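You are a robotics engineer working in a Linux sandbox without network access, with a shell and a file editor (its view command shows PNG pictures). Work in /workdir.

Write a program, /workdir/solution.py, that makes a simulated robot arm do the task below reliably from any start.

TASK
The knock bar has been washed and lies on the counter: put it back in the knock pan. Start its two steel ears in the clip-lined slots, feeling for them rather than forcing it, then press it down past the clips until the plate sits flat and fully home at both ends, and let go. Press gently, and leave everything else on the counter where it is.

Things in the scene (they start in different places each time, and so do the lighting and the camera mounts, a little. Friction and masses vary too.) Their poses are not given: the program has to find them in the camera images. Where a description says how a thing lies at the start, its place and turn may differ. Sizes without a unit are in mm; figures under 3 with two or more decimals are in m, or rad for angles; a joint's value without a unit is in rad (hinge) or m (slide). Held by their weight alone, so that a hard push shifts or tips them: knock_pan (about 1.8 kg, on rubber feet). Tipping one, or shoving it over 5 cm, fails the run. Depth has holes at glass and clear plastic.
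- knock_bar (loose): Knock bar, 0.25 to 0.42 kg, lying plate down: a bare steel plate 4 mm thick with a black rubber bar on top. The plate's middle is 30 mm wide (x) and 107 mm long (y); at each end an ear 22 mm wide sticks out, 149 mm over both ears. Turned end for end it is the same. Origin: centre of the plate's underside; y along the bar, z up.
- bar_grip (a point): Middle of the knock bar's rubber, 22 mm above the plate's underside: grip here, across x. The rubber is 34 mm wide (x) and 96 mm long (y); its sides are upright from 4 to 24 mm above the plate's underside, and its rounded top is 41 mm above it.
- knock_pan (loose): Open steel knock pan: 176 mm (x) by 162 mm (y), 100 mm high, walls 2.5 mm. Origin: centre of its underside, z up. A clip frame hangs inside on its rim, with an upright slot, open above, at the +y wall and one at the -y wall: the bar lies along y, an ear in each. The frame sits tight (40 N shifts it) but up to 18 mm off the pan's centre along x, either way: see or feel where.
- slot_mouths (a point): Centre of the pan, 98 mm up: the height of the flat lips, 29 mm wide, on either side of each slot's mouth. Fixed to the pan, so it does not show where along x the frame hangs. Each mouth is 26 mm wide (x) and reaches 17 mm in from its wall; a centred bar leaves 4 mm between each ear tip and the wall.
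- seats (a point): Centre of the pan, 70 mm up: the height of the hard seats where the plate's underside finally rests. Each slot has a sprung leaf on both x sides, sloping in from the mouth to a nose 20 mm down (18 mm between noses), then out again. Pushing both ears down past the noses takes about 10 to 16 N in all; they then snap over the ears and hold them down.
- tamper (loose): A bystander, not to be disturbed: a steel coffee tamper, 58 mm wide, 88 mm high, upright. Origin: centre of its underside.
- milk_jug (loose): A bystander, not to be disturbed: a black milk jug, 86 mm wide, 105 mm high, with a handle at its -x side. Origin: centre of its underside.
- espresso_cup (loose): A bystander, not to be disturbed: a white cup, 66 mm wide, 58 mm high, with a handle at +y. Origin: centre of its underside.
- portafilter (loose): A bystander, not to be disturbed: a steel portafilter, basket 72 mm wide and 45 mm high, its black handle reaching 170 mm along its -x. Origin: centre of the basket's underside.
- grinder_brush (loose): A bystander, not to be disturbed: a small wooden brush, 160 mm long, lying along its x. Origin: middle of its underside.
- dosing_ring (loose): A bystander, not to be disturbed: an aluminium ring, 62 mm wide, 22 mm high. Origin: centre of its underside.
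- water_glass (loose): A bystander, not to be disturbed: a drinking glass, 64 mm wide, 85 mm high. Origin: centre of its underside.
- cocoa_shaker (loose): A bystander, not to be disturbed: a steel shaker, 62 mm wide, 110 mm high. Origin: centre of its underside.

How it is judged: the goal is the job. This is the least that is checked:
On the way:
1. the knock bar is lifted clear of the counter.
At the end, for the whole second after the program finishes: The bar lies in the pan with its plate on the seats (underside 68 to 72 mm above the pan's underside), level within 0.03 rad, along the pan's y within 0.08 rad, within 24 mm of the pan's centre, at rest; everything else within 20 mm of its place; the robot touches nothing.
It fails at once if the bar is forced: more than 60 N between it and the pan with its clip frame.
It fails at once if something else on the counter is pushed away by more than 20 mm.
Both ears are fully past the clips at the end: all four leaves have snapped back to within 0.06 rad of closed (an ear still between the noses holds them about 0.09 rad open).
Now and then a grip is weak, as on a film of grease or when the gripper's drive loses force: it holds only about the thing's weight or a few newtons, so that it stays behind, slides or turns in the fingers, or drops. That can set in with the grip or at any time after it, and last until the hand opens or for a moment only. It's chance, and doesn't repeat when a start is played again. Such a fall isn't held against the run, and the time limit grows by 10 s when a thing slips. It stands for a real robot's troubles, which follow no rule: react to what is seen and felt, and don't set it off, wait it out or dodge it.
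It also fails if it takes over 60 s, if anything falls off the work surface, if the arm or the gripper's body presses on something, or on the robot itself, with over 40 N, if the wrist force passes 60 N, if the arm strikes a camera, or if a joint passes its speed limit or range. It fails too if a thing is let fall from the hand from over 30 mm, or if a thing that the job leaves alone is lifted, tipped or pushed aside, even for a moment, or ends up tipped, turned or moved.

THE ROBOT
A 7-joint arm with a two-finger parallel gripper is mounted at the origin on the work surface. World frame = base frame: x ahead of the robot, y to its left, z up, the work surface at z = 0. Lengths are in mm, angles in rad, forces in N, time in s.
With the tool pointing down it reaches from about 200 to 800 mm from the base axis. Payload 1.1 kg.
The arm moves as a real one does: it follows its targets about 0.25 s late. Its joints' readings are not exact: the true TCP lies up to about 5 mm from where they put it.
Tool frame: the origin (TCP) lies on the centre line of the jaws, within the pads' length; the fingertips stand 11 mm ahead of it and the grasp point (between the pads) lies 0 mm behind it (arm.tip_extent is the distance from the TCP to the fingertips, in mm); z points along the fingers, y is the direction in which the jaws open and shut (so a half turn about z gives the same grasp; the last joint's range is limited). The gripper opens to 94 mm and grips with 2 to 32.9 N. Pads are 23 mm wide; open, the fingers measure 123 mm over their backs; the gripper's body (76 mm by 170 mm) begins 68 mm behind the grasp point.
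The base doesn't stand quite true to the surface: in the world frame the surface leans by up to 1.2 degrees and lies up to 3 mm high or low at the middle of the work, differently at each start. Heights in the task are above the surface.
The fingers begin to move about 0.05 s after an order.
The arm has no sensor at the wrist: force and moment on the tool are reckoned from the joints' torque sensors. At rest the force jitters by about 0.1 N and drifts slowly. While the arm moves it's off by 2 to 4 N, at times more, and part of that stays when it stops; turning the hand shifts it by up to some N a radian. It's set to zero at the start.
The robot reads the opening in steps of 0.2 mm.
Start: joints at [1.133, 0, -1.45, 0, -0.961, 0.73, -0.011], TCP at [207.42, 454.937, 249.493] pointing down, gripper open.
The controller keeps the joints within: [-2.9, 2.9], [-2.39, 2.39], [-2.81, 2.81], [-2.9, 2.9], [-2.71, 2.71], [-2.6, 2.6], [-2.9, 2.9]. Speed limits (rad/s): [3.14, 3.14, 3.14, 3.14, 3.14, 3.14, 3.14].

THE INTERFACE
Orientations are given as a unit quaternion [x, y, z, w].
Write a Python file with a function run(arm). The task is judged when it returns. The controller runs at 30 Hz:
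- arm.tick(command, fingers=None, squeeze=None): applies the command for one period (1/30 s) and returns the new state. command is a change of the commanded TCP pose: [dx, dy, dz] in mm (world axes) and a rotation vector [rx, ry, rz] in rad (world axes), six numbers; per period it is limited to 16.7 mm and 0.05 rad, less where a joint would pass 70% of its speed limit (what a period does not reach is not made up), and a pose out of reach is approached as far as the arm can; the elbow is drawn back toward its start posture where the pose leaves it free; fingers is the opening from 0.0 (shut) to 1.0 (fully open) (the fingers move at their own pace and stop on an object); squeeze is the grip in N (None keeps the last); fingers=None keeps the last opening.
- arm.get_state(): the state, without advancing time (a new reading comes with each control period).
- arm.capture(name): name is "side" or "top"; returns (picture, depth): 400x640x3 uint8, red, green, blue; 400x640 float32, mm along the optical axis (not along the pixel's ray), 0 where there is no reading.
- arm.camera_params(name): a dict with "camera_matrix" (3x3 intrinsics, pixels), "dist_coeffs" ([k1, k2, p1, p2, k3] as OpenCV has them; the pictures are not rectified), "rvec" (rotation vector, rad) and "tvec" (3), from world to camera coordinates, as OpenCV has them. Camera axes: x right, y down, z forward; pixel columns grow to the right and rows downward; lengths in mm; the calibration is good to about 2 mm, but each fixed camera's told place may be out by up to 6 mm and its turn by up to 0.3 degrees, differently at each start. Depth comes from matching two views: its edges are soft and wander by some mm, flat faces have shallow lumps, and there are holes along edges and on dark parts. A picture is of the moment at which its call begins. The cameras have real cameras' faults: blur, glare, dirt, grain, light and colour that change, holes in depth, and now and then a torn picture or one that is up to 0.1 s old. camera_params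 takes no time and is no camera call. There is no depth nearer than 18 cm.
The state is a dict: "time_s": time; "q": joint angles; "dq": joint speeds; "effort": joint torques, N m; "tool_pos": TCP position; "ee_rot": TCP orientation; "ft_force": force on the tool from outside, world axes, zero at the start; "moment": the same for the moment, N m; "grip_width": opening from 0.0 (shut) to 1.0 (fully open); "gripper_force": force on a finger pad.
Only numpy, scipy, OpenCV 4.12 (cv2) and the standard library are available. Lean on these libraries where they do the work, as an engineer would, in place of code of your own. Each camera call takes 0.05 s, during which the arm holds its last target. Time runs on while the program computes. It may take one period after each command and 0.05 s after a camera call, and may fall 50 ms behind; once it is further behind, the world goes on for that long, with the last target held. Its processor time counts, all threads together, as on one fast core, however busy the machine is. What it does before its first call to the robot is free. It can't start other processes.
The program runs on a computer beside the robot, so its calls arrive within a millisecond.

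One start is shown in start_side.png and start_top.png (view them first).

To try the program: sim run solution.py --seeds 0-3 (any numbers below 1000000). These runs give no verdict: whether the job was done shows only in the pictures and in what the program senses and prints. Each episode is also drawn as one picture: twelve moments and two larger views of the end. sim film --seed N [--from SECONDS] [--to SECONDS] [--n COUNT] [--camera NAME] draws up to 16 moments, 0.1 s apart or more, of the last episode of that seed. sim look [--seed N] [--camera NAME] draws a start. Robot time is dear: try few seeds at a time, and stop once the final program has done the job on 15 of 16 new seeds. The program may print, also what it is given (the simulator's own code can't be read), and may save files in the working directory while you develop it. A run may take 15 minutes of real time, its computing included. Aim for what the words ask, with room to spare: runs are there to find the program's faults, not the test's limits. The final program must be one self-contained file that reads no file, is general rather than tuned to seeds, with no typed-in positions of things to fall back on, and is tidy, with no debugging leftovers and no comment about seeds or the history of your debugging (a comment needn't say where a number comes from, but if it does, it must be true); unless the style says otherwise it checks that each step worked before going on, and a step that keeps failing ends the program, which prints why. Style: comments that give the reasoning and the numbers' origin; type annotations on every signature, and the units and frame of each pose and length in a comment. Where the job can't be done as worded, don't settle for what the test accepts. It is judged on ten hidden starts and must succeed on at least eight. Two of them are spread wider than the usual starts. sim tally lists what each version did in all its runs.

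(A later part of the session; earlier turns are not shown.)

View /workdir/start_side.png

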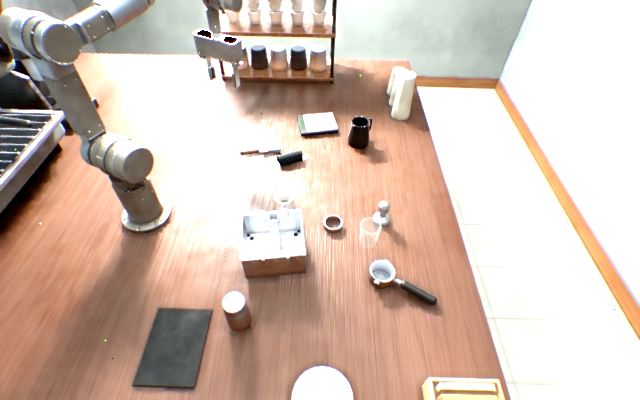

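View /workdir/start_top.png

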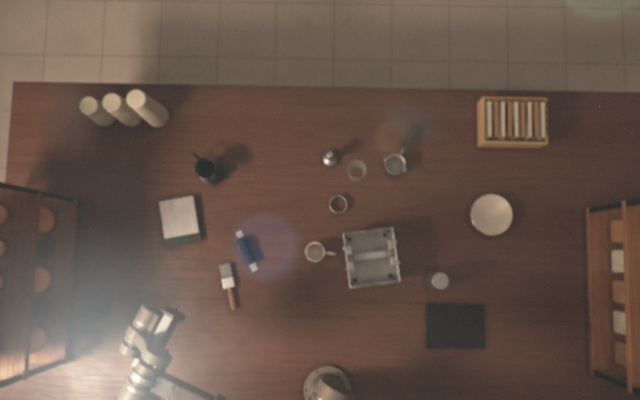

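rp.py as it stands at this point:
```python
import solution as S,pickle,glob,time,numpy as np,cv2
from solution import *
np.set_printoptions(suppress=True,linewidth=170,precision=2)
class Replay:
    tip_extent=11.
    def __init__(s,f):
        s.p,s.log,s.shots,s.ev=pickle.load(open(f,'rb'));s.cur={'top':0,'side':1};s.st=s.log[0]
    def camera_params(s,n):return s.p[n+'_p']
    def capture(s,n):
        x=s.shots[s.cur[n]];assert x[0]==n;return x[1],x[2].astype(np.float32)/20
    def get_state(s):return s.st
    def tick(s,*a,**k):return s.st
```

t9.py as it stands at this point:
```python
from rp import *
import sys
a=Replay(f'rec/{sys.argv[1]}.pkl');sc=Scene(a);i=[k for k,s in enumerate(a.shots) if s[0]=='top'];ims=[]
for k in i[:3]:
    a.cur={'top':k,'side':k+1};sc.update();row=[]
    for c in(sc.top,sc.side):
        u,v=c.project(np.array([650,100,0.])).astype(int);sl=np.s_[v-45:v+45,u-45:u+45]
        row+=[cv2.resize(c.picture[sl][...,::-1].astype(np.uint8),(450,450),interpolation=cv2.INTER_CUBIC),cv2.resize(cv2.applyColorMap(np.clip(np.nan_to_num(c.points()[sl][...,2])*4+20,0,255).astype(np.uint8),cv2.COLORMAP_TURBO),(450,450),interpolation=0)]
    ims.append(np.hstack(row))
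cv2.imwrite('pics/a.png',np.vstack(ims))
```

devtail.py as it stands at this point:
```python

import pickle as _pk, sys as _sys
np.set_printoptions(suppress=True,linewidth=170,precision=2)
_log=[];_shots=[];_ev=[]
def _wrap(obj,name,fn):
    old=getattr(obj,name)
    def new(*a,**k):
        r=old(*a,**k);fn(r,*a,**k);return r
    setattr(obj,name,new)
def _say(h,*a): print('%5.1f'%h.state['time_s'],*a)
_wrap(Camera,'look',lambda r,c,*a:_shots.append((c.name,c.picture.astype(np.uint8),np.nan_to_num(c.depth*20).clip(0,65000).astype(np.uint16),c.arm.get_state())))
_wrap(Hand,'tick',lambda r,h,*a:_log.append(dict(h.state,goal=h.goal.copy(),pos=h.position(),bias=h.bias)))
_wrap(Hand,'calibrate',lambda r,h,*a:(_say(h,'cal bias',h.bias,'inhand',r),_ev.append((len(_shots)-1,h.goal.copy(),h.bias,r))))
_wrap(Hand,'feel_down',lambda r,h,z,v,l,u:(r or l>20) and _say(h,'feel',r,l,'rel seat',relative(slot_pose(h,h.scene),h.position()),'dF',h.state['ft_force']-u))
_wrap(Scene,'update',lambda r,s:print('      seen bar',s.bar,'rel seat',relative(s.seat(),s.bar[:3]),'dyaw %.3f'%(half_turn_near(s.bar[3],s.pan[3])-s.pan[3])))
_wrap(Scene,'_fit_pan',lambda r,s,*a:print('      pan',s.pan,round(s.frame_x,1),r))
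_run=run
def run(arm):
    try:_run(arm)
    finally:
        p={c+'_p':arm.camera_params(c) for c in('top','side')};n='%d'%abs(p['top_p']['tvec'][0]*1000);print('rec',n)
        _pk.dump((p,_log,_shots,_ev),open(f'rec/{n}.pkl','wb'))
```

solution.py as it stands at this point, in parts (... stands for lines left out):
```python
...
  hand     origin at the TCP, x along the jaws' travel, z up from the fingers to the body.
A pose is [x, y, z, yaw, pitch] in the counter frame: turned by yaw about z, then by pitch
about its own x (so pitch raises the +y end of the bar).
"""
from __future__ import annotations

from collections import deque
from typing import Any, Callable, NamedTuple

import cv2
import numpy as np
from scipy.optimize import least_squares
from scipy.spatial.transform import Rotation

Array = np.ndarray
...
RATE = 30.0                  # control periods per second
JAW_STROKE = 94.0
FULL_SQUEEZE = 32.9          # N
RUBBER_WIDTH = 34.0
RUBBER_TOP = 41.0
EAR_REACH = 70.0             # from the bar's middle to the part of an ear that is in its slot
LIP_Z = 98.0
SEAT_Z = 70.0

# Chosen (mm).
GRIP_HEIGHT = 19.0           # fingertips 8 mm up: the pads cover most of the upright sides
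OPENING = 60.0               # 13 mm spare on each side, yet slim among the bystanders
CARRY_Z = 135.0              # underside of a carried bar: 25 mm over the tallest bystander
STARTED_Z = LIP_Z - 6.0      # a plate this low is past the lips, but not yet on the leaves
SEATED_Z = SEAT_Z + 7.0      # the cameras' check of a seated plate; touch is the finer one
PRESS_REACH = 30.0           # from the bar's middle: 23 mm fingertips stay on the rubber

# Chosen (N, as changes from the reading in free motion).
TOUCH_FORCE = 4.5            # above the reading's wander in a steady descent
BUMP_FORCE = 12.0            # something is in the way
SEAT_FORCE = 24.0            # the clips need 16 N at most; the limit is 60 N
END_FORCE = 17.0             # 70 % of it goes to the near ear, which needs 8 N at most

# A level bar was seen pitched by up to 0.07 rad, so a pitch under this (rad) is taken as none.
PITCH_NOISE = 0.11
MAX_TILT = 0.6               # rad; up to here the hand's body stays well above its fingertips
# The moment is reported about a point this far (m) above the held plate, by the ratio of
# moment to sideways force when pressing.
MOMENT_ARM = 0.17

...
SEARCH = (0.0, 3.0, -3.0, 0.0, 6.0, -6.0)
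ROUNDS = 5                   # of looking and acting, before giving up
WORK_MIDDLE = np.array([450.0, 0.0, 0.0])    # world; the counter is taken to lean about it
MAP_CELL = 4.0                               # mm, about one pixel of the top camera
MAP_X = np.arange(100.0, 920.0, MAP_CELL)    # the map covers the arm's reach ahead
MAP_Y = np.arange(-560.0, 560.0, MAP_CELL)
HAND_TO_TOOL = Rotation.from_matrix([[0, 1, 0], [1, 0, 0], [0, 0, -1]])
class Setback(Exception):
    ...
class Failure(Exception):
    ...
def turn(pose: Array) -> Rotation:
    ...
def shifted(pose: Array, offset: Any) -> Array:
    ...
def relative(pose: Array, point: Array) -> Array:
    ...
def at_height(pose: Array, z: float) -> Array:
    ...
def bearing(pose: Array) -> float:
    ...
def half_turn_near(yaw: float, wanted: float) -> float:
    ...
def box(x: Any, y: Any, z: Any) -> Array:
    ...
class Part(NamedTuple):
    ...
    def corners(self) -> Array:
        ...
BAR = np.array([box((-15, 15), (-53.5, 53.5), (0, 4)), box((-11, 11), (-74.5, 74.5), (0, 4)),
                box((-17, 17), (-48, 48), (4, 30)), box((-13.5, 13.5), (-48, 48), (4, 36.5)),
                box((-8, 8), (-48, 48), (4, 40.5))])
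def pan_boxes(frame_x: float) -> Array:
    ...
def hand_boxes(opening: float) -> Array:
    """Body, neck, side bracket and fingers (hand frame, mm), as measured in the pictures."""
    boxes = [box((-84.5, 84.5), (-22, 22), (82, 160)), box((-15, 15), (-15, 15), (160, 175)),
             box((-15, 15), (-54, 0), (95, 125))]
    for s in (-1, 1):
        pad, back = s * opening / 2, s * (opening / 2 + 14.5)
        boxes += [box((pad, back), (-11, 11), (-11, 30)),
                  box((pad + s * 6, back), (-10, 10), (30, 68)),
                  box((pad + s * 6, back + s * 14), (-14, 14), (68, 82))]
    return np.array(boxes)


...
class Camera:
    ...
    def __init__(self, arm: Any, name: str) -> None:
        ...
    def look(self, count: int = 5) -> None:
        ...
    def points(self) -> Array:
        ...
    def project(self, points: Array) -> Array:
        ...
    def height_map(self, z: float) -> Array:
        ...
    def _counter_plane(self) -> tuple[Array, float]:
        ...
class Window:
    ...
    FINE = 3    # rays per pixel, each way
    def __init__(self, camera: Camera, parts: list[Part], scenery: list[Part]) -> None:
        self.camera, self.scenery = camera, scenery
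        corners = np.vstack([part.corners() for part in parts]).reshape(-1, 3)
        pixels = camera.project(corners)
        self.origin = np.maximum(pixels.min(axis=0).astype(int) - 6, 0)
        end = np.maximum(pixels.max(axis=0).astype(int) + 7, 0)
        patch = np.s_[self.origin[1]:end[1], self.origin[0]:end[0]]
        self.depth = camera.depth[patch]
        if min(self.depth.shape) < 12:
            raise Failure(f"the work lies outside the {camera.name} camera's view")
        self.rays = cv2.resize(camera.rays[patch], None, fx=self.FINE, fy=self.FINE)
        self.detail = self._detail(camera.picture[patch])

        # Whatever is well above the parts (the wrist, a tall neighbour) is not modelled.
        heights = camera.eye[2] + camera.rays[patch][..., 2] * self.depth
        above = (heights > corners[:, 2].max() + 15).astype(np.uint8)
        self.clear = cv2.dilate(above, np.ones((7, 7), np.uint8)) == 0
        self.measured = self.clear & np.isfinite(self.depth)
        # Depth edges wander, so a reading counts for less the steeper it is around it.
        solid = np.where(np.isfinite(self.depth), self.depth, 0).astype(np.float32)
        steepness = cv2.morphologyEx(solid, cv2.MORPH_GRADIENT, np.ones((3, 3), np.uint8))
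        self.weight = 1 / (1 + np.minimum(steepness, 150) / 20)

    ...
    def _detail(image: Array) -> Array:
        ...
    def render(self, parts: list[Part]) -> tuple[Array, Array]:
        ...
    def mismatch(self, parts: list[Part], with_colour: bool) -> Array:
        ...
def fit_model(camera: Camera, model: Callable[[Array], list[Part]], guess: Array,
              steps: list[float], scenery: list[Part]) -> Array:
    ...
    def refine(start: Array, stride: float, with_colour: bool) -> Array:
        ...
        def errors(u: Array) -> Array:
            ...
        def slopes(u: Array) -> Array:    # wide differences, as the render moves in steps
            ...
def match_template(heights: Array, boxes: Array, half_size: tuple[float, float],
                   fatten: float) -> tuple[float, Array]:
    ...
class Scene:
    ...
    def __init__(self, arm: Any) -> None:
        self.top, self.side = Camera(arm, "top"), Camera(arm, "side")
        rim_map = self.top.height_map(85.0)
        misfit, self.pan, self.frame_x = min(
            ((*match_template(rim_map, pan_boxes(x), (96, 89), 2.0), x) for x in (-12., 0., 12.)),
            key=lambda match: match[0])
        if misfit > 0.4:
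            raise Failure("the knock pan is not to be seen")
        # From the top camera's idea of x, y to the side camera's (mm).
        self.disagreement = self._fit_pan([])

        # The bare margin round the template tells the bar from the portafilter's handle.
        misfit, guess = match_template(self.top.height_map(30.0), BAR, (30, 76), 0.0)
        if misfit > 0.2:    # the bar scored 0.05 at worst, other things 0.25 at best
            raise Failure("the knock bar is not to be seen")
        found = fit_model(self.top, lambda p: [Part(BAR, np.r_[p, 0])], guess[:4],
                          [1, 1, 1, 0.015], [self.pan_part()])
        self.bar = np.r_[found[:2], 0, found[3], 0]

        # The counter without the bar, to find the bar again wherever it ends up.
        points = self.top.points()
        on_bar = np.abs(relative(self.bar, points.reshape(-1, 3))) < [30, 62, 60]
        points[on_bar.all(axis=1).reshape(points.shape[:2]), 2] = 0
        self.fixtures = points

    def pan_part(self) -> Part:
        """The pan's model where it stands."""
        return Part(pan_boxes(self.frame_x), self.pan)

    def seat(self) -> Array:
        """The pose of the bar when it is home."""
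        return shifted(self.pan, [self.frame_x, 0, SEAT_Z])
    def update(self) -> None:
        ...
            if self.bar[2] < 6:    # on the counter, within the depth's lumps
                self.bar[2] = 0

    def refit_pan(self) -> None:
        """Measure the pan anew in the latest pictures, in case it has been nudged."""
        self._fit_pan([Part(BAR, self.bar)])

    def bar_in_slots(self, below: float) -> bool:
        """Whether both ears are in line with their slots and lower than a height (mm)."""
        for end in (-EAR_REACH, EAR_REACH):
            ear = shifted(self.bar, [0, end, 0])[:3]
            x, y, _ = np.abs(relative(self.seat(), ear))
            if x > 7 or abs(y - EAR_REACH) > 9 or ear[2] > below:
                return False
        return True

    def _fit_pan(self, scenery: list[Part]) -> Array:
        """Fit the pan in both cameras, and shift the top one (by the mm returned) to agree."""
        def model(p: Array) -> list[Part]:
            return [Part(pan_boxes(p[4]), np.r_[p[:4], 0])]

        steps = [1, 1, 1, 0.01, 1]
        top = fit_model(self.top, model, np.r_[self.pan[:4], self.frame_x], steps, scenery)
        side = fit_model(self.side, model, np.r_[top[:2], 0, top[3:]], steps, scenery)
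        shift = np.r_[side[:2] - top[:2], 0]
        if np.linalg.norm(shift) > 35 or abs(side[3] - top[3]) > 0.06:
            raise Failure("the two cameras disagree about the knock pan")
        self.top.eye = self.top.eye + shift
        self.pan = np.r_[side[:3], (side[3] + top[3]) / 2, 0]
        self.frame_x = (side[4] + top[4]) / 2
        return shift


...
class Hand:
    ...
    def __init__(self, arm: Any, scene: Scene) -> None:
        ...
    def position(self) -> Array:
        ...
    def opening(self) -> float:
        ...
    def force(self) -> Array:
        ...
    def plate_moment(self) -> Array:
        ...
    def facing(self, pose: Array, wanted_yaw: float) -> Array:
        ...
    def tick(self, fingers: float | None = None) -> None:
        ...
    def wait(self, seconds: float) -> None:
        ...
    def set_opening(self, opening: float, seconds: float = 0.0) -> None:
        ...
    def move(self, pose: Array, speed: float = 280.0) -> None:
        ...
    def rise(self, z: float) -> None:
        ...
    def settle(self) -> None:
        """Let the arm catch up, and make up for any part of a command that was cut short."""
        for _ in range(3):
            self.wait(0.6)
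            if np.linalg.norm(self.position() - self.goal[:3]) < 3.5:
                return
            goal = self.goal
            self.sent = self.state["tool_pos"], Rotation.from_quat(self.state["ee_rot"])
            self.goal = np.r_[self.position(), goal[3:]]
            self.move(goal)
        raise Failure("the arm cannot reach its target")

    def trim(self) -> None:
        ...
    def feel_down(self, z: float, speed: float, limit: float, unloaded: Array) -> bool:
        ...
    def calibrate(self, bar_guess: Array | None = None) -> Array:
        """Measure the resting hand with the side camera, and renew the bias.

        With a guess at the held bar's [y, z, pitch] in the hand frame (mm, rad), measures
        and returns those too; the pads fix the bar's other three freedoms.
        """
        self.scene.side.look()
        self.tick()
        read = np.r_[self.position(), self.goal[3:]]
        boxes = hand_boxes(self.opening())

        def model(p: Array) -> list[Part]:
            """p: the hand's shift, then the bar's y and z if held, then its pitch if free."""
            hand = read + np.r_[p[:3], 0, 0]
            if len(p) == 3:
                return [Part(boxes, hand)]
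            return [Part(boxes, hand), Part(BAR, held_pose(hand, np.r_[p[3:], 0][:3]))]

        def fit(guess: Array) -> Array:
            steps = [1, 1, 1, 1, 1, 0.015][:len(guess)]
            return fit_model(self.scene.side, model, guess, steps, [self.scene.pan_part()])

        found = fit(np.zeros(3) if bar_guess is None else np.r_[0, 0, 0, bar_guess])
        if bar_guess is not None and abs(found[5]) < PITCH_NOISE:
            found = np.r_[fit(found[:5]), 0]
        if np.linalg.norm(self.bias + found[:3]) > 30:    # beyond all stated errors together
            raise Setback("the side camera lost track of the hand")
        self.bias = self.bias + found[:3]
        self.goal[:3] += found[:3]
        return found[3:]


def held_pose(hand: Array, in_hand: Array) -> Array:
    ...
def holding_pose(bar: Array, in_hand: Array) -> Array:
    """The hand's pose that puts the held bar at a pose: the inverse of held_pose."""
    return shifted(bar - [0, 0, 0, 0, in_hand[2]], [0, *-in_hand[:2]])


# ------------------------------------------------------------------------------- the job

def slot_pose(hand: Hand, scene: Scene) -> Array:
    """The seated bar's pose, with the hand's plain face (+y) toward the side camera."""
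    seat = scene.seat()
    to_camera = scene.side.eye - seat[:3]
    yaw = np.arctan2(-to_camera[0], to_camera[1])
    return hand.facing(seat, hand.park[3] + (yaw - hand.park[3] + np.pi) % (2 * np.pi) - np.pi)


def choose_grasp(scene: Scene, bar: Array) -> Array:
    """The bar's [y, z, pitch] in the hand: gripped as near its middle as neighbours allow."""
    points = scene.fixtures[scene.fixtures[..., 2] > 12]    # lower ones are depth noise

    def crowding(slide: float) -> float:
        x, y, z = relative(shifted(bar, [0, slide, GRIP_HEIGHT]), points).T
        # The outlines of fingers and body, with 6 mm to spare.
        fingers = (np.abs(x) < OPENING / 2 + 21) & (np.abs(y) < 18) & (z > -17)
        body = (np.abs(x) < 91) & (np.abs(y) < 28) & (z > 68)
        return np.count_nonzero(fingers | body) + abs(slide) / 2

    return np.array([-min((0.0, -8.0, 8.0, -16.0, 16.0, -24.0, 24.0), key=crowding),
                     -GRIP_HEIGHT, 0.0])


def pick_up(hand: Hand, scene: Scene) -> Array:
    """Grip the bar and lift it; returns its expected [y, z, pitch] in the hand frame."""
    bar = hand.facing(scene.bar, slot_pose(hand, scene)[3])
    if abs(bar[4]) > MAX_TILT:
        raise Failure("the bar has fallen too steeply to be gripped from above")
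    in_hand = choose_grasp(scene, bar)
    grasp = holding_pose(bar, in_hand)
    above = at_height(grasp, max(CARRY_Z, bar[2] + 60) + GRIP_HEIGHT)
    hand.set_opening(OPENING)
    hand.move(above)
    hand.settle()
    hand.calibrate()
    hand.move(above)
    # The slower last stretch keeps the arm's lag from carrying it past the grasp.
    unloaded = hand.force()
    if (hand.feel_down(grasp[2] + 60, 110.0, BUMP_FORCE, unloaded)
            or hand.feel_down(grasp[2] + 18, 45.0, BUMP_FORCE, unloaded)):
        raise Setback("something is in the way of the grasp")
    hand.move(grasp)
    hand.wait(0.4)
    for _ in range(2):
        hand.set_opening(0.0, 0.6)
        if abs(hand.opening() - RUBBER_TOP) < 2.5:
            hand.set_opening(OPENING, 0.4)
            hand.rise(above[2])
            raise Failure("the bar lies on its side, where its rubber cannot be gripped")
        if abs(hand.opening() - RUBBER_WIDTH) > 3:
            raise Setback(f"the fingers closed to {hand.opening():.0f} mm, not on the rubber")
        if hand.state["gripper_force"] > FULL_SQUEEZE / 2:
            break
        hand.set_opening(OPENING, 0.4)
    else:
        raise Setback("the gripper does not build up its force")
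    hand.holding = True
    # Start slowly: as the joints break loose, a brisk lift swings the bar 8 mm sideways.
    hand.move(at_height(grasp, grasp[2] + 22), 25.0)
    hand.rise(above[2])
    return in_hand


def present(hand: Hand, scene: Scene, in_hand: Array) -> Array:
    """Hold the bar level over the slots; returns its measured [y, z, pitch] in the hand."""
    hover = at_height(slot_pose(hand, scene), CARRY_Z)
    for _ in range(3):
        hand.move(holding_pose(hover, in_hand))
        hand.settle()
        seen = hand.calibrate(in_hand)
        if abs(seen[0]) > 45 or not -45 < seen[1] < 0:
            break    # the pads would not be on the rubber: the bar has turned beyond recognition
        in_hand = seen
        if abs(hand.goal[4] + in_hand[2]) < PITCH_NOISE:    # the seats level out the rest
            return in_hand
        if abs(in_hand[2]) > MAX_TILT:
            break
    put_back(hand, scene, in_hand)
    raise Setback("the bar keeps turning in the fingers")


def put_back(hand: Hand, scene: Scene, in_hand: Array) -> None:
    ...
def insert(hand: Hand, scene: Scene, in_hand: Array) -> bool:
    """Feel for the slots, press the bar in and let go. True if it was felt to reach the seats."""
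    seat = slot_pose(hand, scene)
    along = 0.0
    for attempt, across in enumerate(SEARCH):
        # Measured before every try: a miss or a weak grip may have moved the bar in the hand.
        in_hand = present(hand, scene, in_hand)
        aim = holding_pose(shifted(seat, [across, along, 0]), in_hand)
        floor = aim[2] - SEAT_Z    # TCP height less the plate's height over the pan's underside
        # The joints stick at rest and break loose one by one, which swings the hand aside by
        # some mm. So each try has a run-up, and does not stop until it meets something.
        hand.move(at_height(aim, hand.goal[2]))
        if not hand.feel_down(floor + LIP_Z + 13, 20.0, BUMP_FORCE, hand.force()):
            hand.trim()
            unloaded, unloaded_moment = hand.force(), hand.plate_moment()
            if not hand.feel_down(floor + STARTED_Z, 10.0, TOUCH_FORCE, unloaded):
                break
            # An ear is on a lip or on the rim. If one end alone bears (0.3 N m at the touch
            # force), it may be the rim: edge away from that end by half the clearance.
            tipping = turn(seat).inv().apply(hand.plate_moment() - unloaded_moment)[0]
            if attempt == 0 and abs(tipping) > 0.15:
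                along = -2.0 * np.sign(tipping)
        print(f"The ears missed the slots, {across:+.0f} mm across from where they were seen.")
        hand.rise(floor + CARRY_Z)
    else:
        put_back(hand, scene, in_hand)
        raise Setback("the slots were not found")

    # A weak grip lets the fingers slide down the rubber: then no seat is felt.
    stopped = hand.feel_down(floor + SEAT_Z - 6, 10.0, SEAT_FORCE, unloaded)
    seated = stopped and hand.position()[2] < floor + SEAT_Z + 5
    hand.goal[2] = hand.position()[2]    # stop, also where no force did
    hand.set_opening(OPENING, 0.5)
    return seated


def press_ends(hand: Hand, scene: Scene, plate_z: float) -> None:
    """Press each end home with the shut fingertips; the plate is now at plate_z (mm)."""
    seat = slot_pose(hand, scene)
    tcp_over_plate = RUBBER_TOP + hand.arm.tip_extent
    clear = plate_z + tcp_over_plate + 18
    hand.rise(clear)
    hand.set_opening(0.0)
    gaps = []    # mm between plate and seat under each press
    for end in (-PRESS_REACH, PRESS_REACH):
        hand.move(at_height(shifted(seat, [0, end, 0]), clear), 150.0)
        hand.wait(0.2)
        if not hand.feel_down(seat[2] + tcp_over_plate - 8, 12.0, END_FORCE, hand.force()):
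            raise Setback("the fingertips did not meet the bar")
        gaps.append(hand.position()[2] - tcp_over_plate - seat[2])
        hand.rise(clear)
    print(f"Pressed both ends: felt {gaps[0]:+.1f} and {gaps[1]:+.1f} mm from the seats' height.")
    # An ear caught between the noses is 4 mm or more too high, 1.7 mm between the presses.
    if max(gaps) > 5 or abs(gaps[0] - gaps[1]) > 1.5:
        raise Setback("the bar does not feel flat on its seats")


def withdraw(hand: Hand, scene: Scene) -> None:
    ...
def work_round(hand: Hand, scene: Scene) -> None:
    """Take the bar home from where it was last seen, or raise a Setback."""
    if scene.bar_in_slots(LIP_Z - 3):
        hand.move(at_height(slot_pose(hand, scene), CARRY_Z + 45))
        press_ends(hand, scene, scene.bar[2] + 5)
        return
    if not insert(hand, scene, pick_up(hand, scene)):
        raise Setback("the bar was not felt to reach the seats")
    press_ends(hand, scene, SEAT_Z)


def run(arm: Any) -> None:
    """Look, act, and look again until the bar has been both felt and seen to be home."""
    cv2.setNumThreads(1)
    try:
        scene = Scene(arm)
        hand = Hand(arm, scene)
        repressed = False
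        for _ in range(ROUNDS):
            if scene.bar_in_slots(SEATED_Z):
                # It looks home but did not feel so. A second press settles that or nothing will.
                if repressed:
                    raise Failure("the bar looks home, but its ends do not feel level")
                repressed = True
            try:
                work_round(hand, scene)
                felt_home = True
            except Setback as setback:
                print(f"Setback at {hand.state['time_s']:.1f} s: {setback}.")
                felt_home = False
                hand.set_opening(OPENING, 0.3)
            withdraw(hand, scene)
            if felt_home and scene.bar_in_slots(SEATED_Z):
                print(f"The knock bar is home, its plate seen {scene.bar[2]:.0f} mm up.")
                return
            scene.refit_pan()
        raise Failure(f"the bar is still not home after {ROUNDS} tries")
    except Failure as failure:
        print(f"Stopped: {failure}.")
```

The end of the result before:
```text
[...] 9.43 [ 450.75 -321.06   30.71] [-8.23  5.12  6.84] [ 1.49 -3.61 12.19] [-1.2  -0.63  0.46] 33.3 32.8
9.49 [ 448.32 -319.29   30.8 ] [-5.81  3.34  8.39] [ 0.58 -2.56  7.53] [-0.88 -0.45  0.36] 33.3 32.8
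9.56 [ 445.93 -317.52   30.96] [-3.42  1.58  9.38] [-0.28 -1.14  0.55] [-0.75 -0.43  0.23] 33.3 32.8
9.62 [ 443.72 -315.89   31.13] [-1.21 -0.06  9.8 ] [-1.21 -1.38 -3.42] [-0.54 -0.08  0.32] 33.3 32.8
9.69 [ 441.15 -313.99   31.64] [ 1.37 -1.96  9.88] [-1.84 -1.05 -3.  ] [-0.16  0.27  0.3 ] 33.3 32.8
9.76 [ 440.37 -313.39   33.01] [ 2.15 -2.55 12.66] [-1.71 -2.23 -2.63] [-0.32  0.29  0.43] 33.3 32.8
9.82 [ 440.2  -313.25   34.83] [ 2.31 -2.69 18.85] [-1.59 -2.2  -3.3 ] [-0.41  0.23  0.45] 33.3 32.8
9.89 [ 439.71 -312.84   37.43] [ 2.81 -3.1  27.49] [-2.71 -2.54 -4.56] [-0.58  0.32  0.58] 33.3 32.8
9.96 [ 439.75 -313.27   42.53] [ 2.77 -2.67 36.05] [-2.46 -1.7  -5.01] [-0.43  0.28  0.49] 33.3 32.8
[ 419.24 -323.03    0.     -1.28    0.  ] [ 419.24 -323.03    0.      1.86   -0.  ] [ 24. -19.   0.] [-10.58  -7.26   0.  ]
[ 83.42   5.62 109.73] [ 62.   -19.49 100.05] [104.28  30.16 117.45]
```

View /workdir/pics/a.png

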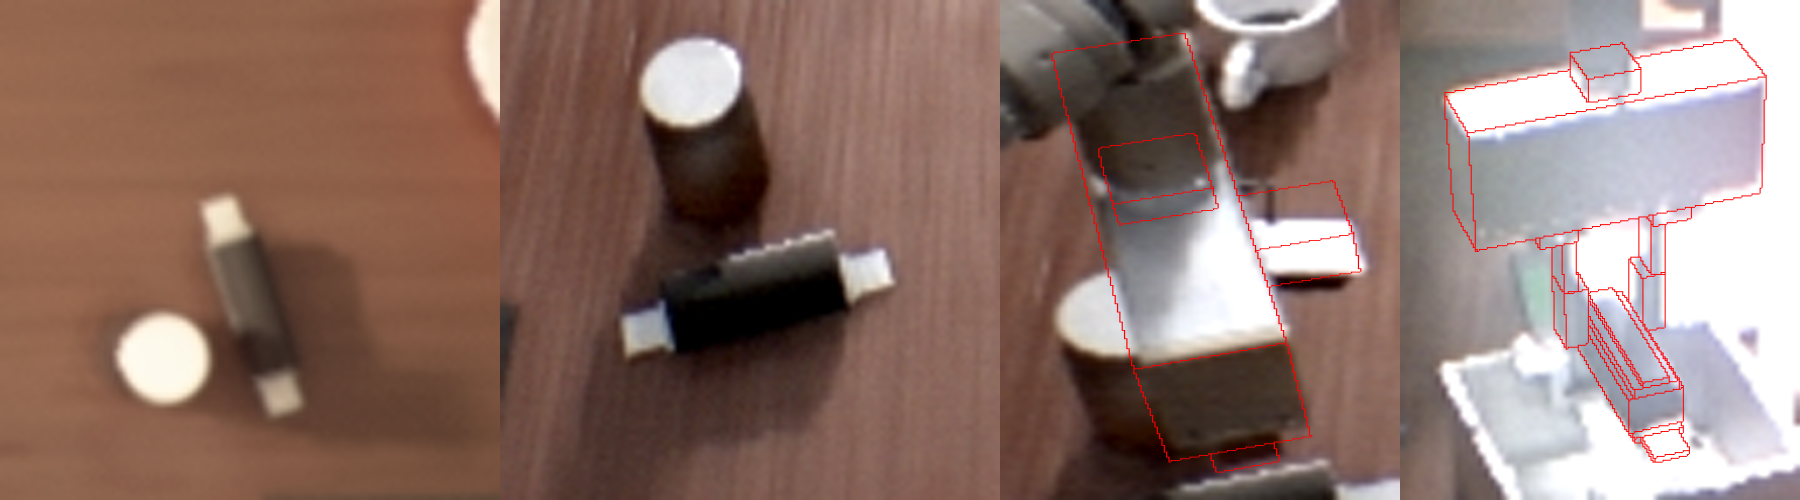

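```bash
cd /workdir; cat > ed6.py <<'E'
s=open('solution.py').read()
def R(a,b):
    global s
    assert s.count(a)==1,a
    s=s.replace(a,b)
def B(a,b,new):
    global s
    i=s.index(a);j=s.index(b,i);s=s[:i]+new+s[j:]
R("from typing import","from itertools import product\nfrom typing import")
R("SEAT_Z = 70.0\n","SEAT_Z = 70.0\nTALLEST = 110.0              # of the things on the counter\n")
R("OPENING = 60.0               # 13 mm spare on each side, yet slim among the bystanders","OPENING = 54.0               # 10 mm spare on each side, yet slim among the bystanders\nROOM = 8.0                   # wanted between the hand and a neighbour of the bar")
R("CARRY_Z = 135.0              # underside of a carried bar: 25 mm over the tallest bystander","CARRY_Z = TALLEST + 25.0     # underside of a carried bar")
B("SEATED_Z = ","PRESS_REACH","")
R("BUMP_FORCE = 12.0            # something is in the way","BUMP_FORCE = 9.0             # something is in the way: twice the reading's error in motion")
R("(-54, 0), (95, 125))","(-54, 0), (82, 100))")
R('''        heights = camera.eye[2] + camera.rays[patch][..., 2] * self.depth
        above = (heights > corners[:, 2].max() + 15).astype(np.uint8)
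''','''        points = camera.eye + camera.rays[patch] * self.depth[..., None]
        heights = relative(parts[0].pose, points.reshape(-1, 3))[:, 2].reshape(self.depth.shape)
        above = (heights > parts[0].boxes[..., 2].max() + 15).astype(np.uint8)
''')
R("Whatever is well above the parts (the wrist","Whatever is well above the first part (the wrist")
B("        # The counter without the bar","    def pan_part",'''        # The counter without the bar, to find the bar again wherever it ends up.
        points = self.top.points()
        on_bar = np.abs(relative(self.bar, points.reshape(-1, 3))) < [28, 62, 55]
        points[on_bar.all(axis=1).reshape(points.shape[:2]), 2] = 0
        self.fixtures = points
        self.bystanders = self._bystanders()

''')
R('''    def _fit_pan(''','''    def obstacles(self, near: Array) -> Array:
        """Points (counter frame, mm) that fill the pan's walls and the things near a place."""
        t = np.linspace(-1, 1, 45)
        one = np.ones_like(t)
        rim = np.c_[90 * np.r_[t, t, one, -one], 85 * np.r_[one, -one, t, t], np.full(180, 104.0)]
        tops = np.vstack([self.bystanders, turn(self.pan).apply(rim) + self.pan[:3]])
        tops = tops[np.linalg.norm(tops[:, :2] - near[:2], axis=1) < 150]
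        columns = np.vstack([tops - [0, 0, drop] for drop in np.arange(0, TALLEST, 10)])
        return columns[columns[:, 2] > 0]

    def _bystanders(self) -> Array:
        """The tops of all things but the bar and the pan (points, counter frame, mm)."""
        points = self.fixtures.copy()
        # A wide hole in the depth may be glass: put it at half the greatest height.
        holes = np.isnan(points[..., 2]).astype(np.uint8)
        holes = cv2.morphologyEx(holes, cv2.MORPH_OPEN, np.ones((3, 3), np.uint8)) > 0
        rays = self.top.rays[holes]
        points[holes] = self.top.eye + rays * (TALLEST / 2 - self.top.eye[2]) / rays[:, 2:]
        raised = (points[..., 2] > 10).astype(np.uint8)    # lower, or alone: depth noise
        points = points[cv2.morphologyEx(raised, cv2.MORPH_OPEN, np.ones((3, 3), np.uint8)) > 0]
        on_bar = (np.abs(relative(self.bar, points)[:, :2]) < [28, 80]).all(axis=1)
        on_pan = (np.abs(relative(self.pan, points)[:, :2]) < [105, 100]).all(axis=1)
        points = points[~on_bar & ~on_pan & (points[:, 2] < TALLEST + 30)]
        # Blur shows the edge of a tall thing at half its height, and thin walls low too.
        points[points[:, 2] > TALLEST / 2 - 5, 2] = TALLEST
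        return points

    def _fit_pan(''')
B("    def bar_in_slots","    def obstacles",'''    def bar_in_slots(self) -> bool:
        """Whether both ears are down in their slots, as far as the top camera can tell."""
        for end in (-EAR_REACH, EAR_REACH):
            ear = shifted(self.bar, [0, end, 0])[:3]
            x, y, _ = np.abs(relative(self.seat(), ear))
            if x > 9 or abs(y - EAR_REACH) > 9 or ear[2] > STARTED_Z:
                return False
        return True

''')
R('''held_pose(hand, np.r_[p[3:], 0][:3])''','''held_pose(hand, np.r_[p[3:], bar_guess[2]][:3])''')
R('''abs(found[5]) < PITCH_NOISE:
            found = np.r_[fit(found[:5]), 0]''','''abs(found[5] - bar_guess[2]) < PITCH_NOISE:
            found = np.r_[fit(found[:5]), bar_guess[2]]''')
R("so a pitch under this (rad) is taken as none.","so a smaller change (rad) is ignored.")
B("def slot_pose","    for _ in range(2):\n        hand.set_opening(0.0, 0.6)",'''def slot_pose(hand: Hand, scene: Scene, in_hand: Array) -> Array:
    """The seated bar's pose, turned so that the hand does not hide it from the side camera.

    An upright hand shows its plain face (+y) to the camera; a tilted one leans away from it.
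    """
    seat = scene.seat()
    to_camera = scene.side.eye - seat[:3]
    yaw = np.arctan2(-to_camera[0], to_camera[1]) + (np.pi if in_hand[2] > PITCH_NOISE else 0)
    centred = hand.wrist_sum + bearing(seat)
    return hand.facing(seat, centred + (yaw - centred + np.pi) % (2 * np.pi) - np.pi)


def choose_grasp(hand: Hand, scene: Scene) -> tuple[Array, Array]:
    """The hand's pose for gripping, and the bar's [y, z, pitch] in the hand frame then.

    The hand's body is lower than a tall neighbour. To miss one, the hand can slide along the
    bar and tilt about the jaws' axis, which both keep the pads flat on the rubber.
    """
    obstacles, boxes = scene.obstacles(scene.bar), hand_boxes(OPENING)
    options = []
    for wanted_yaw, slide, tilt in product(
            (-np.inf, np.inf), (0, -8, 8, -16, 16, -24, 24), (0, -.2, .2, -.35, .35, -.5, .5)):
        bar = hand.facing(scene.bar, wanted_yaw)
        # Tilted, a fingertip's corner dips by up to 4 mm.
        grasp = shifted(bar, [0, slide, GRIP_HEIGHT + 6 * abs(tilt)]) + [0, 0, 0, 0, tilt]
        if abs(grasp[4]) > MAX_TILT:
            continue
        in_hand = np.r_[relative(grasp, bar[:3])[1:], -tilt]
        points = relative(grasp, obstacles)[:, None]
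        outside = np.maximum(np.maximum(boxes[:, 0] - points, points - boxes[:, 1]), 0)
        gaps = np.linalg.norm(outside, axis=2).min(axis=1)
        # Room comes first; then a grip that is central, upright, and needs little turning.
        crowding = ROOM - gaps.min(initial=ROOM) + 0.02 * np.count_nonzero(gaps == 0)
        turning = abs(slot_pose(hand, scene, in_hand)[3] - bar[3])
        cost = 3 * crowding + abs(slide) / 8 + 6 * abs(tilt) + 0.2 * turning
        options.append((cost, grasp, in_hand))
    if not options:
        raise Failure("the bar has fallen too steeply to be gripped from above")
    return min(options, key=lambda option: option[0])[1:]


def pick_up(hand: Hand, scene: Scene) -> Array:
    """Grip the bar and lift it; returns its expected [y, z, pitch] in the hand frame."""
    grasp, in_hand = choose_grasp(hand, scene)
    above = at_height(grasp, max(CARRY_Z, scene.bar[2] + 60) + GRIP_HEIGHT)
    hand.set_opening(OPENING)
    hand.move(np.r_[above[:4], 0])    # upright, so that the wrist does not hide the hand
    hand.settle()
    hand.calibrate()
    hand.move(above)
    # Stages of (mm above the grasp, mm/s): slow by the time that the hand could meet anything.
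    unloaded = hand.force()
    for height, speed in ((70, 110.0), (42, 50.0), (5, 22.0)):
        if hand.feel_down(grasp[2] + height, speed, BUMP_FORCE, unloaded):
            raise Setback("something is in the way of the grasp")
    hand.goal = grasp.copy()
    hand.wait(0.4)
''')
R("hover = at_height(slot_pose(hand, scene), CARRY_Z)","hover = at_height(seat, CARRY_Z)")
R("def present(hand: Hand, scene: Scene, in_hand: Array)","def present(hand: Hand, scene: Scene, seat: Array, in_hand: Array)")
R('"""Hold the bar level over the slots; returns its measured [y, z, pitch] in the hand."""','"""Hold the bar level over its seat; returns its measured [y, z, pitch] in the hand."""')
R("present(hand, scene, in_hand)","present(hand, scene, seat, in_hand)")
R("    seat = slot_pose(hand, scene)\n    along","    seat = slot_pose(hand, scene, in_hand)\n    along")
R("    seat = slot_pose(hand, scene)\n    tcp","    seat = hand.facing(scene.seat(), hand.goal[3])\n    tcp")
R("max(gaps) > 5","np.abs(gaps).max() > 5")
R('''scene.bar_in_slots(LIP_Z - 3):
        hand.move(at_height(slot_pose(hand, scene), CARRY_Z + 45))''','''scene.bar_in_slots():
        hand.move(at_height(hand.facing(scene.seat(), hand.goal[3]), CARRY_Z + 45))''')
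B("        repressed = False","            try:",'''        presses = 0
        for _ in range(ROUNDS):
            presses += scene.bar_in_slots()
            if presses > 2:
                raise Failure("the bar is in its slots, but will not press flat")
''')
R("scene.bar_in_slots(SEATED_Z)","scene.bar_in_slots()")
open('solution.py','w').write(s)
E
python3 ed6.py; sed -i 's/relative(slot_pose(h,h.scene),h.position())/relative(h.facing(h.scene.seat(),h.goal[3]),h.position())/' devtail.py
cat >> devtail.py <<'E'
_wrap(_sys.modules[__name__] if __name__ in _sys.modules else type('x',(),{'choose_grasp':None}),'choose_grasp',lambda r,*a:print('      grasp',*r))
E
sed -i '$d' devtail.py; cat >> devtail.py <<'E'
_cg0=choose_grasp
def choose_grasp(h,s):
    r=_cg0(h,s);print('      grasp',*r);return r
E
cat > t12.py <<'E'
from rp import *
ims=[]
for f in sorted(glob.glob('rec/*.pkl')):
    a=Replay(f);sc=Scene(a);h=Hand(a,sc);t=time.time();g,ih=choose_grasp(h,sc);t=time.time()-t
    O=sc.obstacles(sc.bar);p=relative(g,O)[:,None];B=hand_boxes(OPENING);gap=np.linalg.norm(np.maximum(np.maximum(B[:,0]-p,p-B[:,1]),0),axis=2).min(initial=99)
    print(f,g,ih,'gap %.1f'%gap,len(O),round(t,2),'q7',round(h.wrist_sum+bearing(g)-g[3],2),slot_pose(h,sc,ih)[3])
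    im=cv2.resize(sc.top.picture[...,::-1].astype(np.uint8),None,fx=4,fy=4,interpolation=2)
    for q in O[np.argsort(O[:,2])]:
        cv2.circle(im,tuple((sc.top.project(np.r_[q[:2],sc.bar[2]])*4+2).astype(int).tolist()),1,(0,0,255) if q[2]>99 else (0,255,255),-1)
    for c in Part(B,g).corners():
        c=c[::2].copy();c[:,2]=0;cv2.polylines(im,[cv2.convexHull((sc.top.project(c)*4+2).astype(np.int32))],True,(0,255,0))
    u,v=(sc.top.project(sc.bar[:3])*4).astype(int);ims.append(im[v-200:v+200,u-200:u+200])
ims+=[ims[0]*0]*(12-len(ims));cv2.imwrite('pics/a.png',np.vstack([np.hstack(ims[i:i+4]) for i in(0,4,8)]))
E
OMP_NUM_THREADS=1 python3 t12.py
```

View /workdir/pics/a.png

```text
rec/11261.pkl [651.49 116.83  19.     2.24   0.  ] [  0. -19.   0.] gap 99.0 0 0.03 q7 -0.51 2.6553717001750385
rec/13030.pkl [ 601.38 -110.92   19.      1.78    0.  ] [  0. -19.   0.] gap 84.8 304 0.04 q7 -0.4 3.590123355792608
rec/23932.pkl [595.16 205.3   19.     1.83   0.  ] [  0. -19.   0.] gap 99.0 0 0.04 q7 0.06 2.7367595832147904
rec/28277.pkl [566.19  83.85  20.2    0.8   -0.2 ] [  4.01 -19.8    0.2 ] gap 16.6 733 0.05 q7 0.9 -0.13000464880920637
rec/3219.pkl [511.77 236.79  19.     3.06   0.  ] [  0. -19.   0.] gap 77.6 261 0.05 q7 -1.08 2.721927180001889
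rec/3647.pkl [425.04 -62.9   19.     3.2    0.  ] [  0. -19.   0.] gap 33.8 639 0.05 q7 -1.8 2.9250239136634333
rec/37341.pkl [512.3  160.92  19.     3.04   0.  ] [  0. -19.   0.] gap 99.0 0 0.04 q7 -1.18 3.4290800470117855
rec/4115.pkl [ 434.56 -318.43   22.     -1.28   -0.5 ] [ -3.49 -26.98   0.5 ] gap 9.1 3329 0.08 q7 2.2 0.3656658727406077
rec/4952.pkl [ 474.28 -214.77   19.      3.57    0.  ] [  0. -19.   0.] gap 48.4 2179 0.06 q7 -2.42 3.221528048298617
rec/6874.pkl [ 465.19 -140.43   19.      1.73    0.  ] [  0. -19.   0.] gap 74.4 171 0.04 q7 -0.48 3.420441278773594
rec/9517.pkl [530.18 -69.93  19.     2.87   0.  ] [  0. -19.   0.] gap 42.9 864 0.05 q7 -1.44 2.8645874621409524
```

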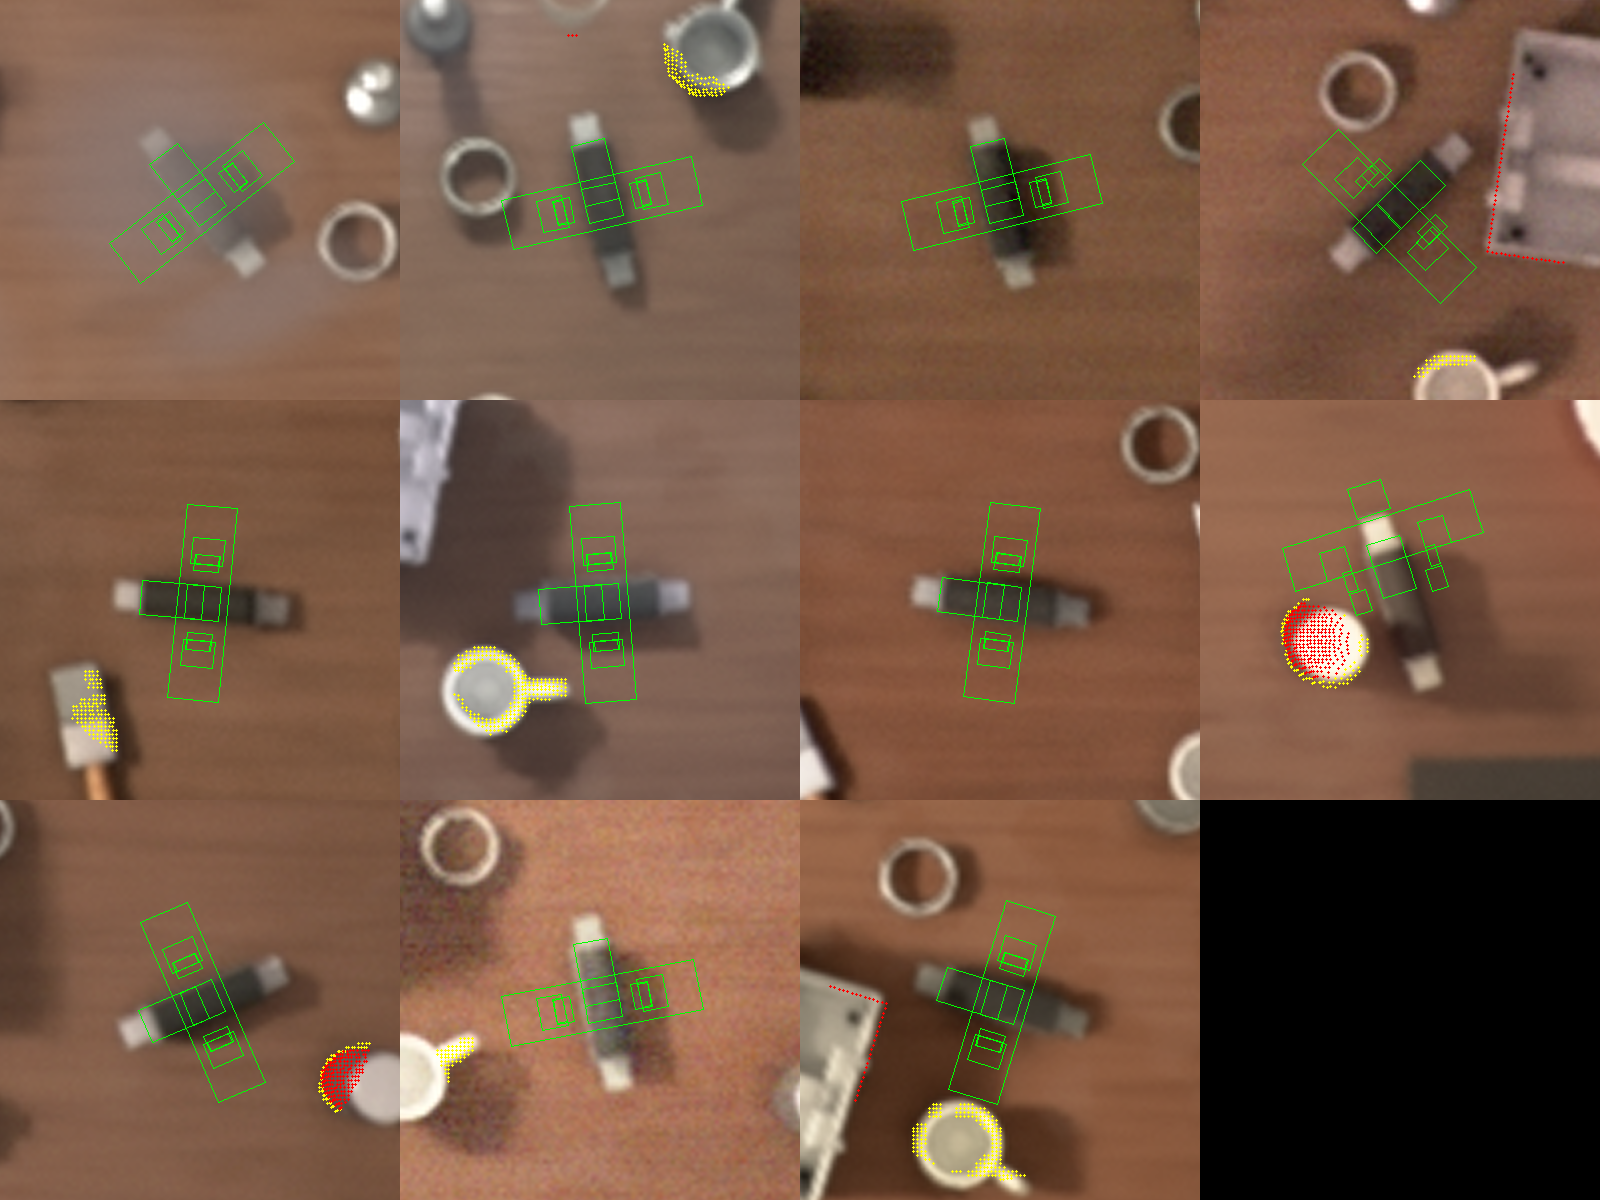

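```bash
cd /workdir; cat > ed7.py <<'E'
s=open('solution.py').read()
def R(a,b):
    global s
    assert s.count(a)==1,a
    s=s.replace(a,b)
R('''            if np.linalg.norm(self.position() - self.goal[:3]) < 3.5:
                return
            goal = self.goal
            self.sent = self.state["tool_pos"], Rotation.from_quat(self.state["ee_rot"])
''','''            rotation = Rotation.from_quat(self.state["ee_rot"])
            if (np.linalg.norm(self.position() - self.goal[:3]) < 3.5
                    and (rotation * self.sent[1].inv()).magnitude() < 0.015):
                return
            goal = self.goal
            self.sent = self.state["tool_pos"], rotation
''')
R('''    hand.move(above)
    # Stages''','''    hand.move(above)
    if above[4]:
        hand.settle()
    # Stages''')
R('''        turning = abs(slot_pose(hand, scene, in_hand)[3] - bar[3])
        cost = 3 * crowding + abs(slide) / 8 + 6 * abs(tilt) + 0.2 * turning
''','''        release = holding_pose(slot_pose(hand, scene, in_hand), in_hand)
        cost = (3 * crowding + overreach(grasp) + overreach(release)
                + abs(slide) / 8 + 6 * abs(tilt) + 0.2 * abs(release[3] - grasp[3]))
''')
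R("# Room comes first;","# Room and reach come first;")
R('''def choose_grasp(''','''def overreach(hand: Array) -> float:
    """How far (mm) a hand pose puts the wrist, some 250 mm up the hand, out of easy reach."""
    radius = np.linalg.norm(shifted(hand, [0, 0, 250])[:2])
    return max(radius - 760, 240 - radius, 0)    # 40 mm inside the arm's stated reach


def choose_grasp(''')
open('solution.py','w').write(s)
E
python3 ed7.py; cat solution.py devtail.py > dev.py; python3 - <<'E'
s=open('/workdir/dev.py').read()
s=s.replace("        options.append((cost,","        want={'3219':(.5,1),'3647':(-.5,1),'9517':(.5,-1),'6874':(-.5,-1)}.get('%d'%abs(hand.arm.camera_params('top')['tvec'][0]*1000))\n        if want and tilt!=want[0]: cost+=100\n        options.append((cost,")
s=s.replace("print('rec',n)","print('rec',n,'q range',np.min([x['q'] for x in _log],0),np.max([x['q'] for x in _log],0))")
open('/workdir/dev.py','w').write(s)
E
sim run dev.py --seeds 4-7;  sim run dev.py --seeds 9; sim run dev.py --seeds 103; sim tally | tail -2
```

```text
seed 4: ran (35.05 s, 3.45 s of it while the program computed)
  peaks (forces smoothed over 0.04 s; joint_speed as a share of its limit): {'wrist_N': 22.5, 'joint_speed': 0.37}
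  printed:
          pan [ 652.94 -180.19    0.28   -0.42    0.  ] 0.6 [2.89 0.47 0.  ]
          grasp [511.82 237.06  22.     3.07   0.5 ] [-10.55 -19.31  -0.5 ]
      4.6 cal bias [-3.07 -2.61 -3.38] inhand []
     13.6 cal bias [-3.41 -2.83 -4.54] inhand [-10.96 -21.08  -0.5 ]
     21.2 feel True 24.0 rel seat [ 0.56 -1.7  22.2 ] dF [-0.62  5.34 26.53]
     25.3 feel True 17.0 rel seat [ -0.31 -30.71  52.02] dF [-5.93  2.08 17.34]
     28.7 feel True 17.0 rel seat [-0.23 29.45 52.  ] dF [-4.31 -0.73 18.33]
    Pressed both ends: felt +0.0 and +0.0 mm from the seats' height.
          seen bar [ 652.94 -179.5    67.65    2.71    0.  ] rel seat [-0.85  0.63 -2.64] dyaw -0.008
    The knock bar is home, its plate seen 68 mm up.
    rec 3219 q range [-0.31 -0.18 -1.65 -0.47 -1.03  0.65 -1.46] [ 1.13  0.75 -0.9   0.01 -0.7   1.   -0.01]
seed 5: ran (41.88 s, 3.24 s of it while the program computed)
  peaks (forces smoothed over 0.04 s; joint_speed as a share of its limit): {'wrist_N': 20.96, 'joint_speed': 0.4}
  printed:
          pan [565.87 148.73   0.38  -0.22   0.  ] 18.7 [-2.5  -1.64  0.  ]
          grasp [424.95 -62.73  22.     0.06  -0.5 ] [ 10.55 -19.31   0.5 ]
      5.6 cal bias [-2.17 -3.31  0.23] inhand []
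     14.1 cal bias [-0.48 -4.17  1.12] inhand [  9.7  -21.41   0.5 ]
     21.4 feel False 24.0 rel seat [ 0.37  1.78 17.23] dF [ 0.64  1.03 12.63]
    Setback at 21.9 s: the bar was not felt to reach the seats.
          seen bar [583.34 146.46  67.17  -0.18   0.  ] rel seat [-1.1   1.54 -3.2 ] dyaw 0.033
          pan [566.04 148.53   0.55  -0.22   0.  ] 18.6 [ 0.24 -0.28  0.  ]
     33.1 feel True 17.0 rel seat [ -0.97 -30.58  51.55] dF [-5.07 -3.4  17.9 ]
     36.6 feel True 17.0 rel seat [-1.11 30.05 51.63] dF [-3.9  -2.18 17.45]
    Pressed both ends: felt -0.5 and -0.4 mm from the seats' height.
          seen bar [585.14 145.72  68.94   2.95   0.  ] rel seat [ 0.63  1.35 -1.62] dyaw 0.024
    The knock bar is home, its plate seen 69 mm up.
    rec 3647 q range [-0.18 -0.37 -2.01 -0.5  -1.08  0.39 -1.18] [ 1.13  0.63 -1.03  0.02 -0.77  1.01  2.26]
seed 6: ran (32.81 s, 2.61 s of it while the program computed)
  peaks (forces smoothed over 0.04 s; joint_speed as a share of its limit): {'wrist_N': 24.9, 'joint_speed': 0.55}
  printed:
          pan [603.14 -85.96   0.29  -0.13   0.  ] -14.3 [4.74 7.28 0.  ]
          grasp [560.98  89.73  19.     3.93   0.  ] [  8. -19.   0.]
      4.5 cal bias [ 3.47  0.03 -3.96] inhand []
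     12.1 cal bias [ 2.05  0.63 -3.55] inhand [  7.92 -20.89   0.  ]
     19.7 feel True 24.0 rel seat [-0.27 -8.03 19.71] dF [-5.96  1.13 24.25]
     23.5 feel True 17.0 rel seat [ -0.94 -30.13  51.67] dF [-5.16  1.19 17.3 ]
     26.9 feel True 17.0 rel seat [-1.07 29.57 51.51] dF [-3.88  1.65 18.12]
    Pressed both ends: felt -0.3 and -0.5 mm from the seats' height.
          seen bar [590.07 -82.2   67.54   3.     0.  ] rel seat [ 0.84  2.02 -2.75] dyaw -0.009
    The knock bar is home, its plate seen 68 mm up.
    rec 28277 q range [-0.2  -0.19 -1.66 -0.   -1.03  0.51 -2.22] [ 1.13  0.36 -1.28  0.01 -0.74  0.74 -0.01]
seed 7: ran (32.88 s, 2.82 s of it while the program computed)
  peaks (forces smoothed over 0.04 s; joint_speed as a share of its limit): {'wrist_N': 24.74, 'joint_speed': 0.36}
  printed:
          pan [462.7  135.16  -0.07  -0.28   0.  ] -0.2 [-4.94  1.66  0.  ]
          grasp [530.17 -69.82  22.     2.87   0.5 ] [-10.55 -19.31  -0.5 ]
      4.7 cal bias [-4.78 -1.45  0.38] inhand []
     13.1 cal bias [-3.68 -2.75 -0.32] inhand [-13.72 -19.52  -0.5 ]
     20.5 feel True 24.0 rel seat [-0.19  3.34 22.81] dF [-3.1   3.25 25.  ]
     24.6 feel True 17.0 rel seat [ -0.94 -29.79  51.9 ] dF [-5.09 -2.02 17.79]
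     27.9 feel True 17.0 rel seat [-0.76 30.07 51.9 ] dF [-3.83 -3.3  17.81]
    Pressed both ends: felt -0.1 and -0.1 mm from the seats' height.
          seen bar [462.96 134.6   69.81   2.85   0.  ] rel seat [ 0.64 -0.46 -0.11] dyaw -0.011
    The knock bar is home, its plate seen 70 mm up.
    rec 9517 q range [-0.16 -0.24 -1.75 -0.44 -1.03  0.51 -1.46] [ 1.13  0.43 -1.42  0.02 -0.79  0.83 -0.01]
seed 4 drawn, picture: /workdir/pics/film_38_4.png
seed 5 drawn, picture: /workdir/pics/film_38_5.png
seed 6 drawn, picture: /workdir/pics/film_38_6.png
seed 7 drawn, picture: /workdir/pics/film_38_7.png
4 run
seed 9: ran (36.2 s, 2.47 s of it while the program computed)
  peaks (forces smoothed over 0.04 s; joint_speed as a share of its limit): {'wrist_N': 25.33, 'joint_speed': 0.7}
  printed:
          pan [618.58 158.6    0.35   0.28   0.  ] -2.4 [-13.41   0.01   0.  ]
          grasp [ 465.14 -140.46   22.      1.73   -0.5 ] [ 10.55 -19.31   0.5 ]
      5.2 cal bias [-5.13 -0.04 -2.37] inhand []
     15.3 cal bias [-4.71 -0.89 -0.92] inhand [ 10.41 -23.92   0.5 ]
     22.5 feel True 24.0 rel seat [ 0.72  1.61 24.55] dF [-7.8   3.34 24.32]
     26.5 feel True 17.0 rel seat [  1.15 -30.47  51.48] dF [-5.49  0.07 17.8 ]
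     29.9 feel True 17.0 rel seat [ 1.04 29.88 51.36] dF [-5.74 -0.68 17.37]
    Pressed both ends: felt -0.5 and -0.6 mm from the seats' height.
          seen bar [616.38 156.13  67.84  -2.87   0.  ] rel seat [-0.44 -1.77 -2.51] dyaw -0.004
    The knock bar is home, its plate seen 68 mm up.
    rec 6874 q range [-0.55 -0.38 -2.21 -0.49 -1.08  0.1  -0.97] [ 1.13  0.58 -1.12  0.44 -0.68  0.82  1.88]
seed 9 drawn, picture: /workdir/pics/film_39_9.png
1 run
seed 103: ran (38.42 s, 2.98 s of it while the program computed)
  peaks (forces smoothed over 0.04 s; joint_speed as a share of its limit): {'wrist_N': 24.81, 'joint_speed': 0.33}
  printed:
          pan [549.15 282.03   1.63   0.37   0.  ] -3.0 [-10.39  -7.4    0.  ]
          grasp [ 434.86 -318.25   22.     -1.28   -0.5 ] [ -3.49 -26.98   0.5 ]
      7.9 cal bias [-9.78  2.06  1.79] inhand []
     17.6 cal bias [-9.3   2.93  4.74] inhand [ -5.55 -27.84   0.5 ]
     24.7 feel True 24.0 rel seat [ 0.59 18.06 22.57] dF [-10.13   4.41  24.22]
     28.8 feel True 17.0 rel seat [  1.26 -29.95  50.75] dF [-2.92 -3.2  17.6 ]
     32.2 feel True 17.0 rel seat [ 0.81 30.46 50.54] dF [-1.74 -1.43 17.42]
    Pressed both ends: felt -1.3 and -1.5 mm from the seats' height.
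          seen bar [548.18 282.02  70.49  -2.74   0.  ] rel seat [ 2.13  0.34 -1.13] dyaw 0.041
    The knock bar is home, its plate seen 70 mm up.
    rec 4115 q range [-0.64 -0.5  -1.94 -0.47 -1.14  0.54 -0.02] [ 1.13  0.62 -1.18  0.01 -0.76  0.95  2.47]
seed 103 drawn, picture: /workdir/pics/film_40_103.png
1 run
version 10, dev.py: 6 runs, on seeds 4-7,9,103; peak wrist force 25 N, highest fall 0 mm, largest shift of a thing to be left alone 0 mm
The program as it stands hasn't run.
```

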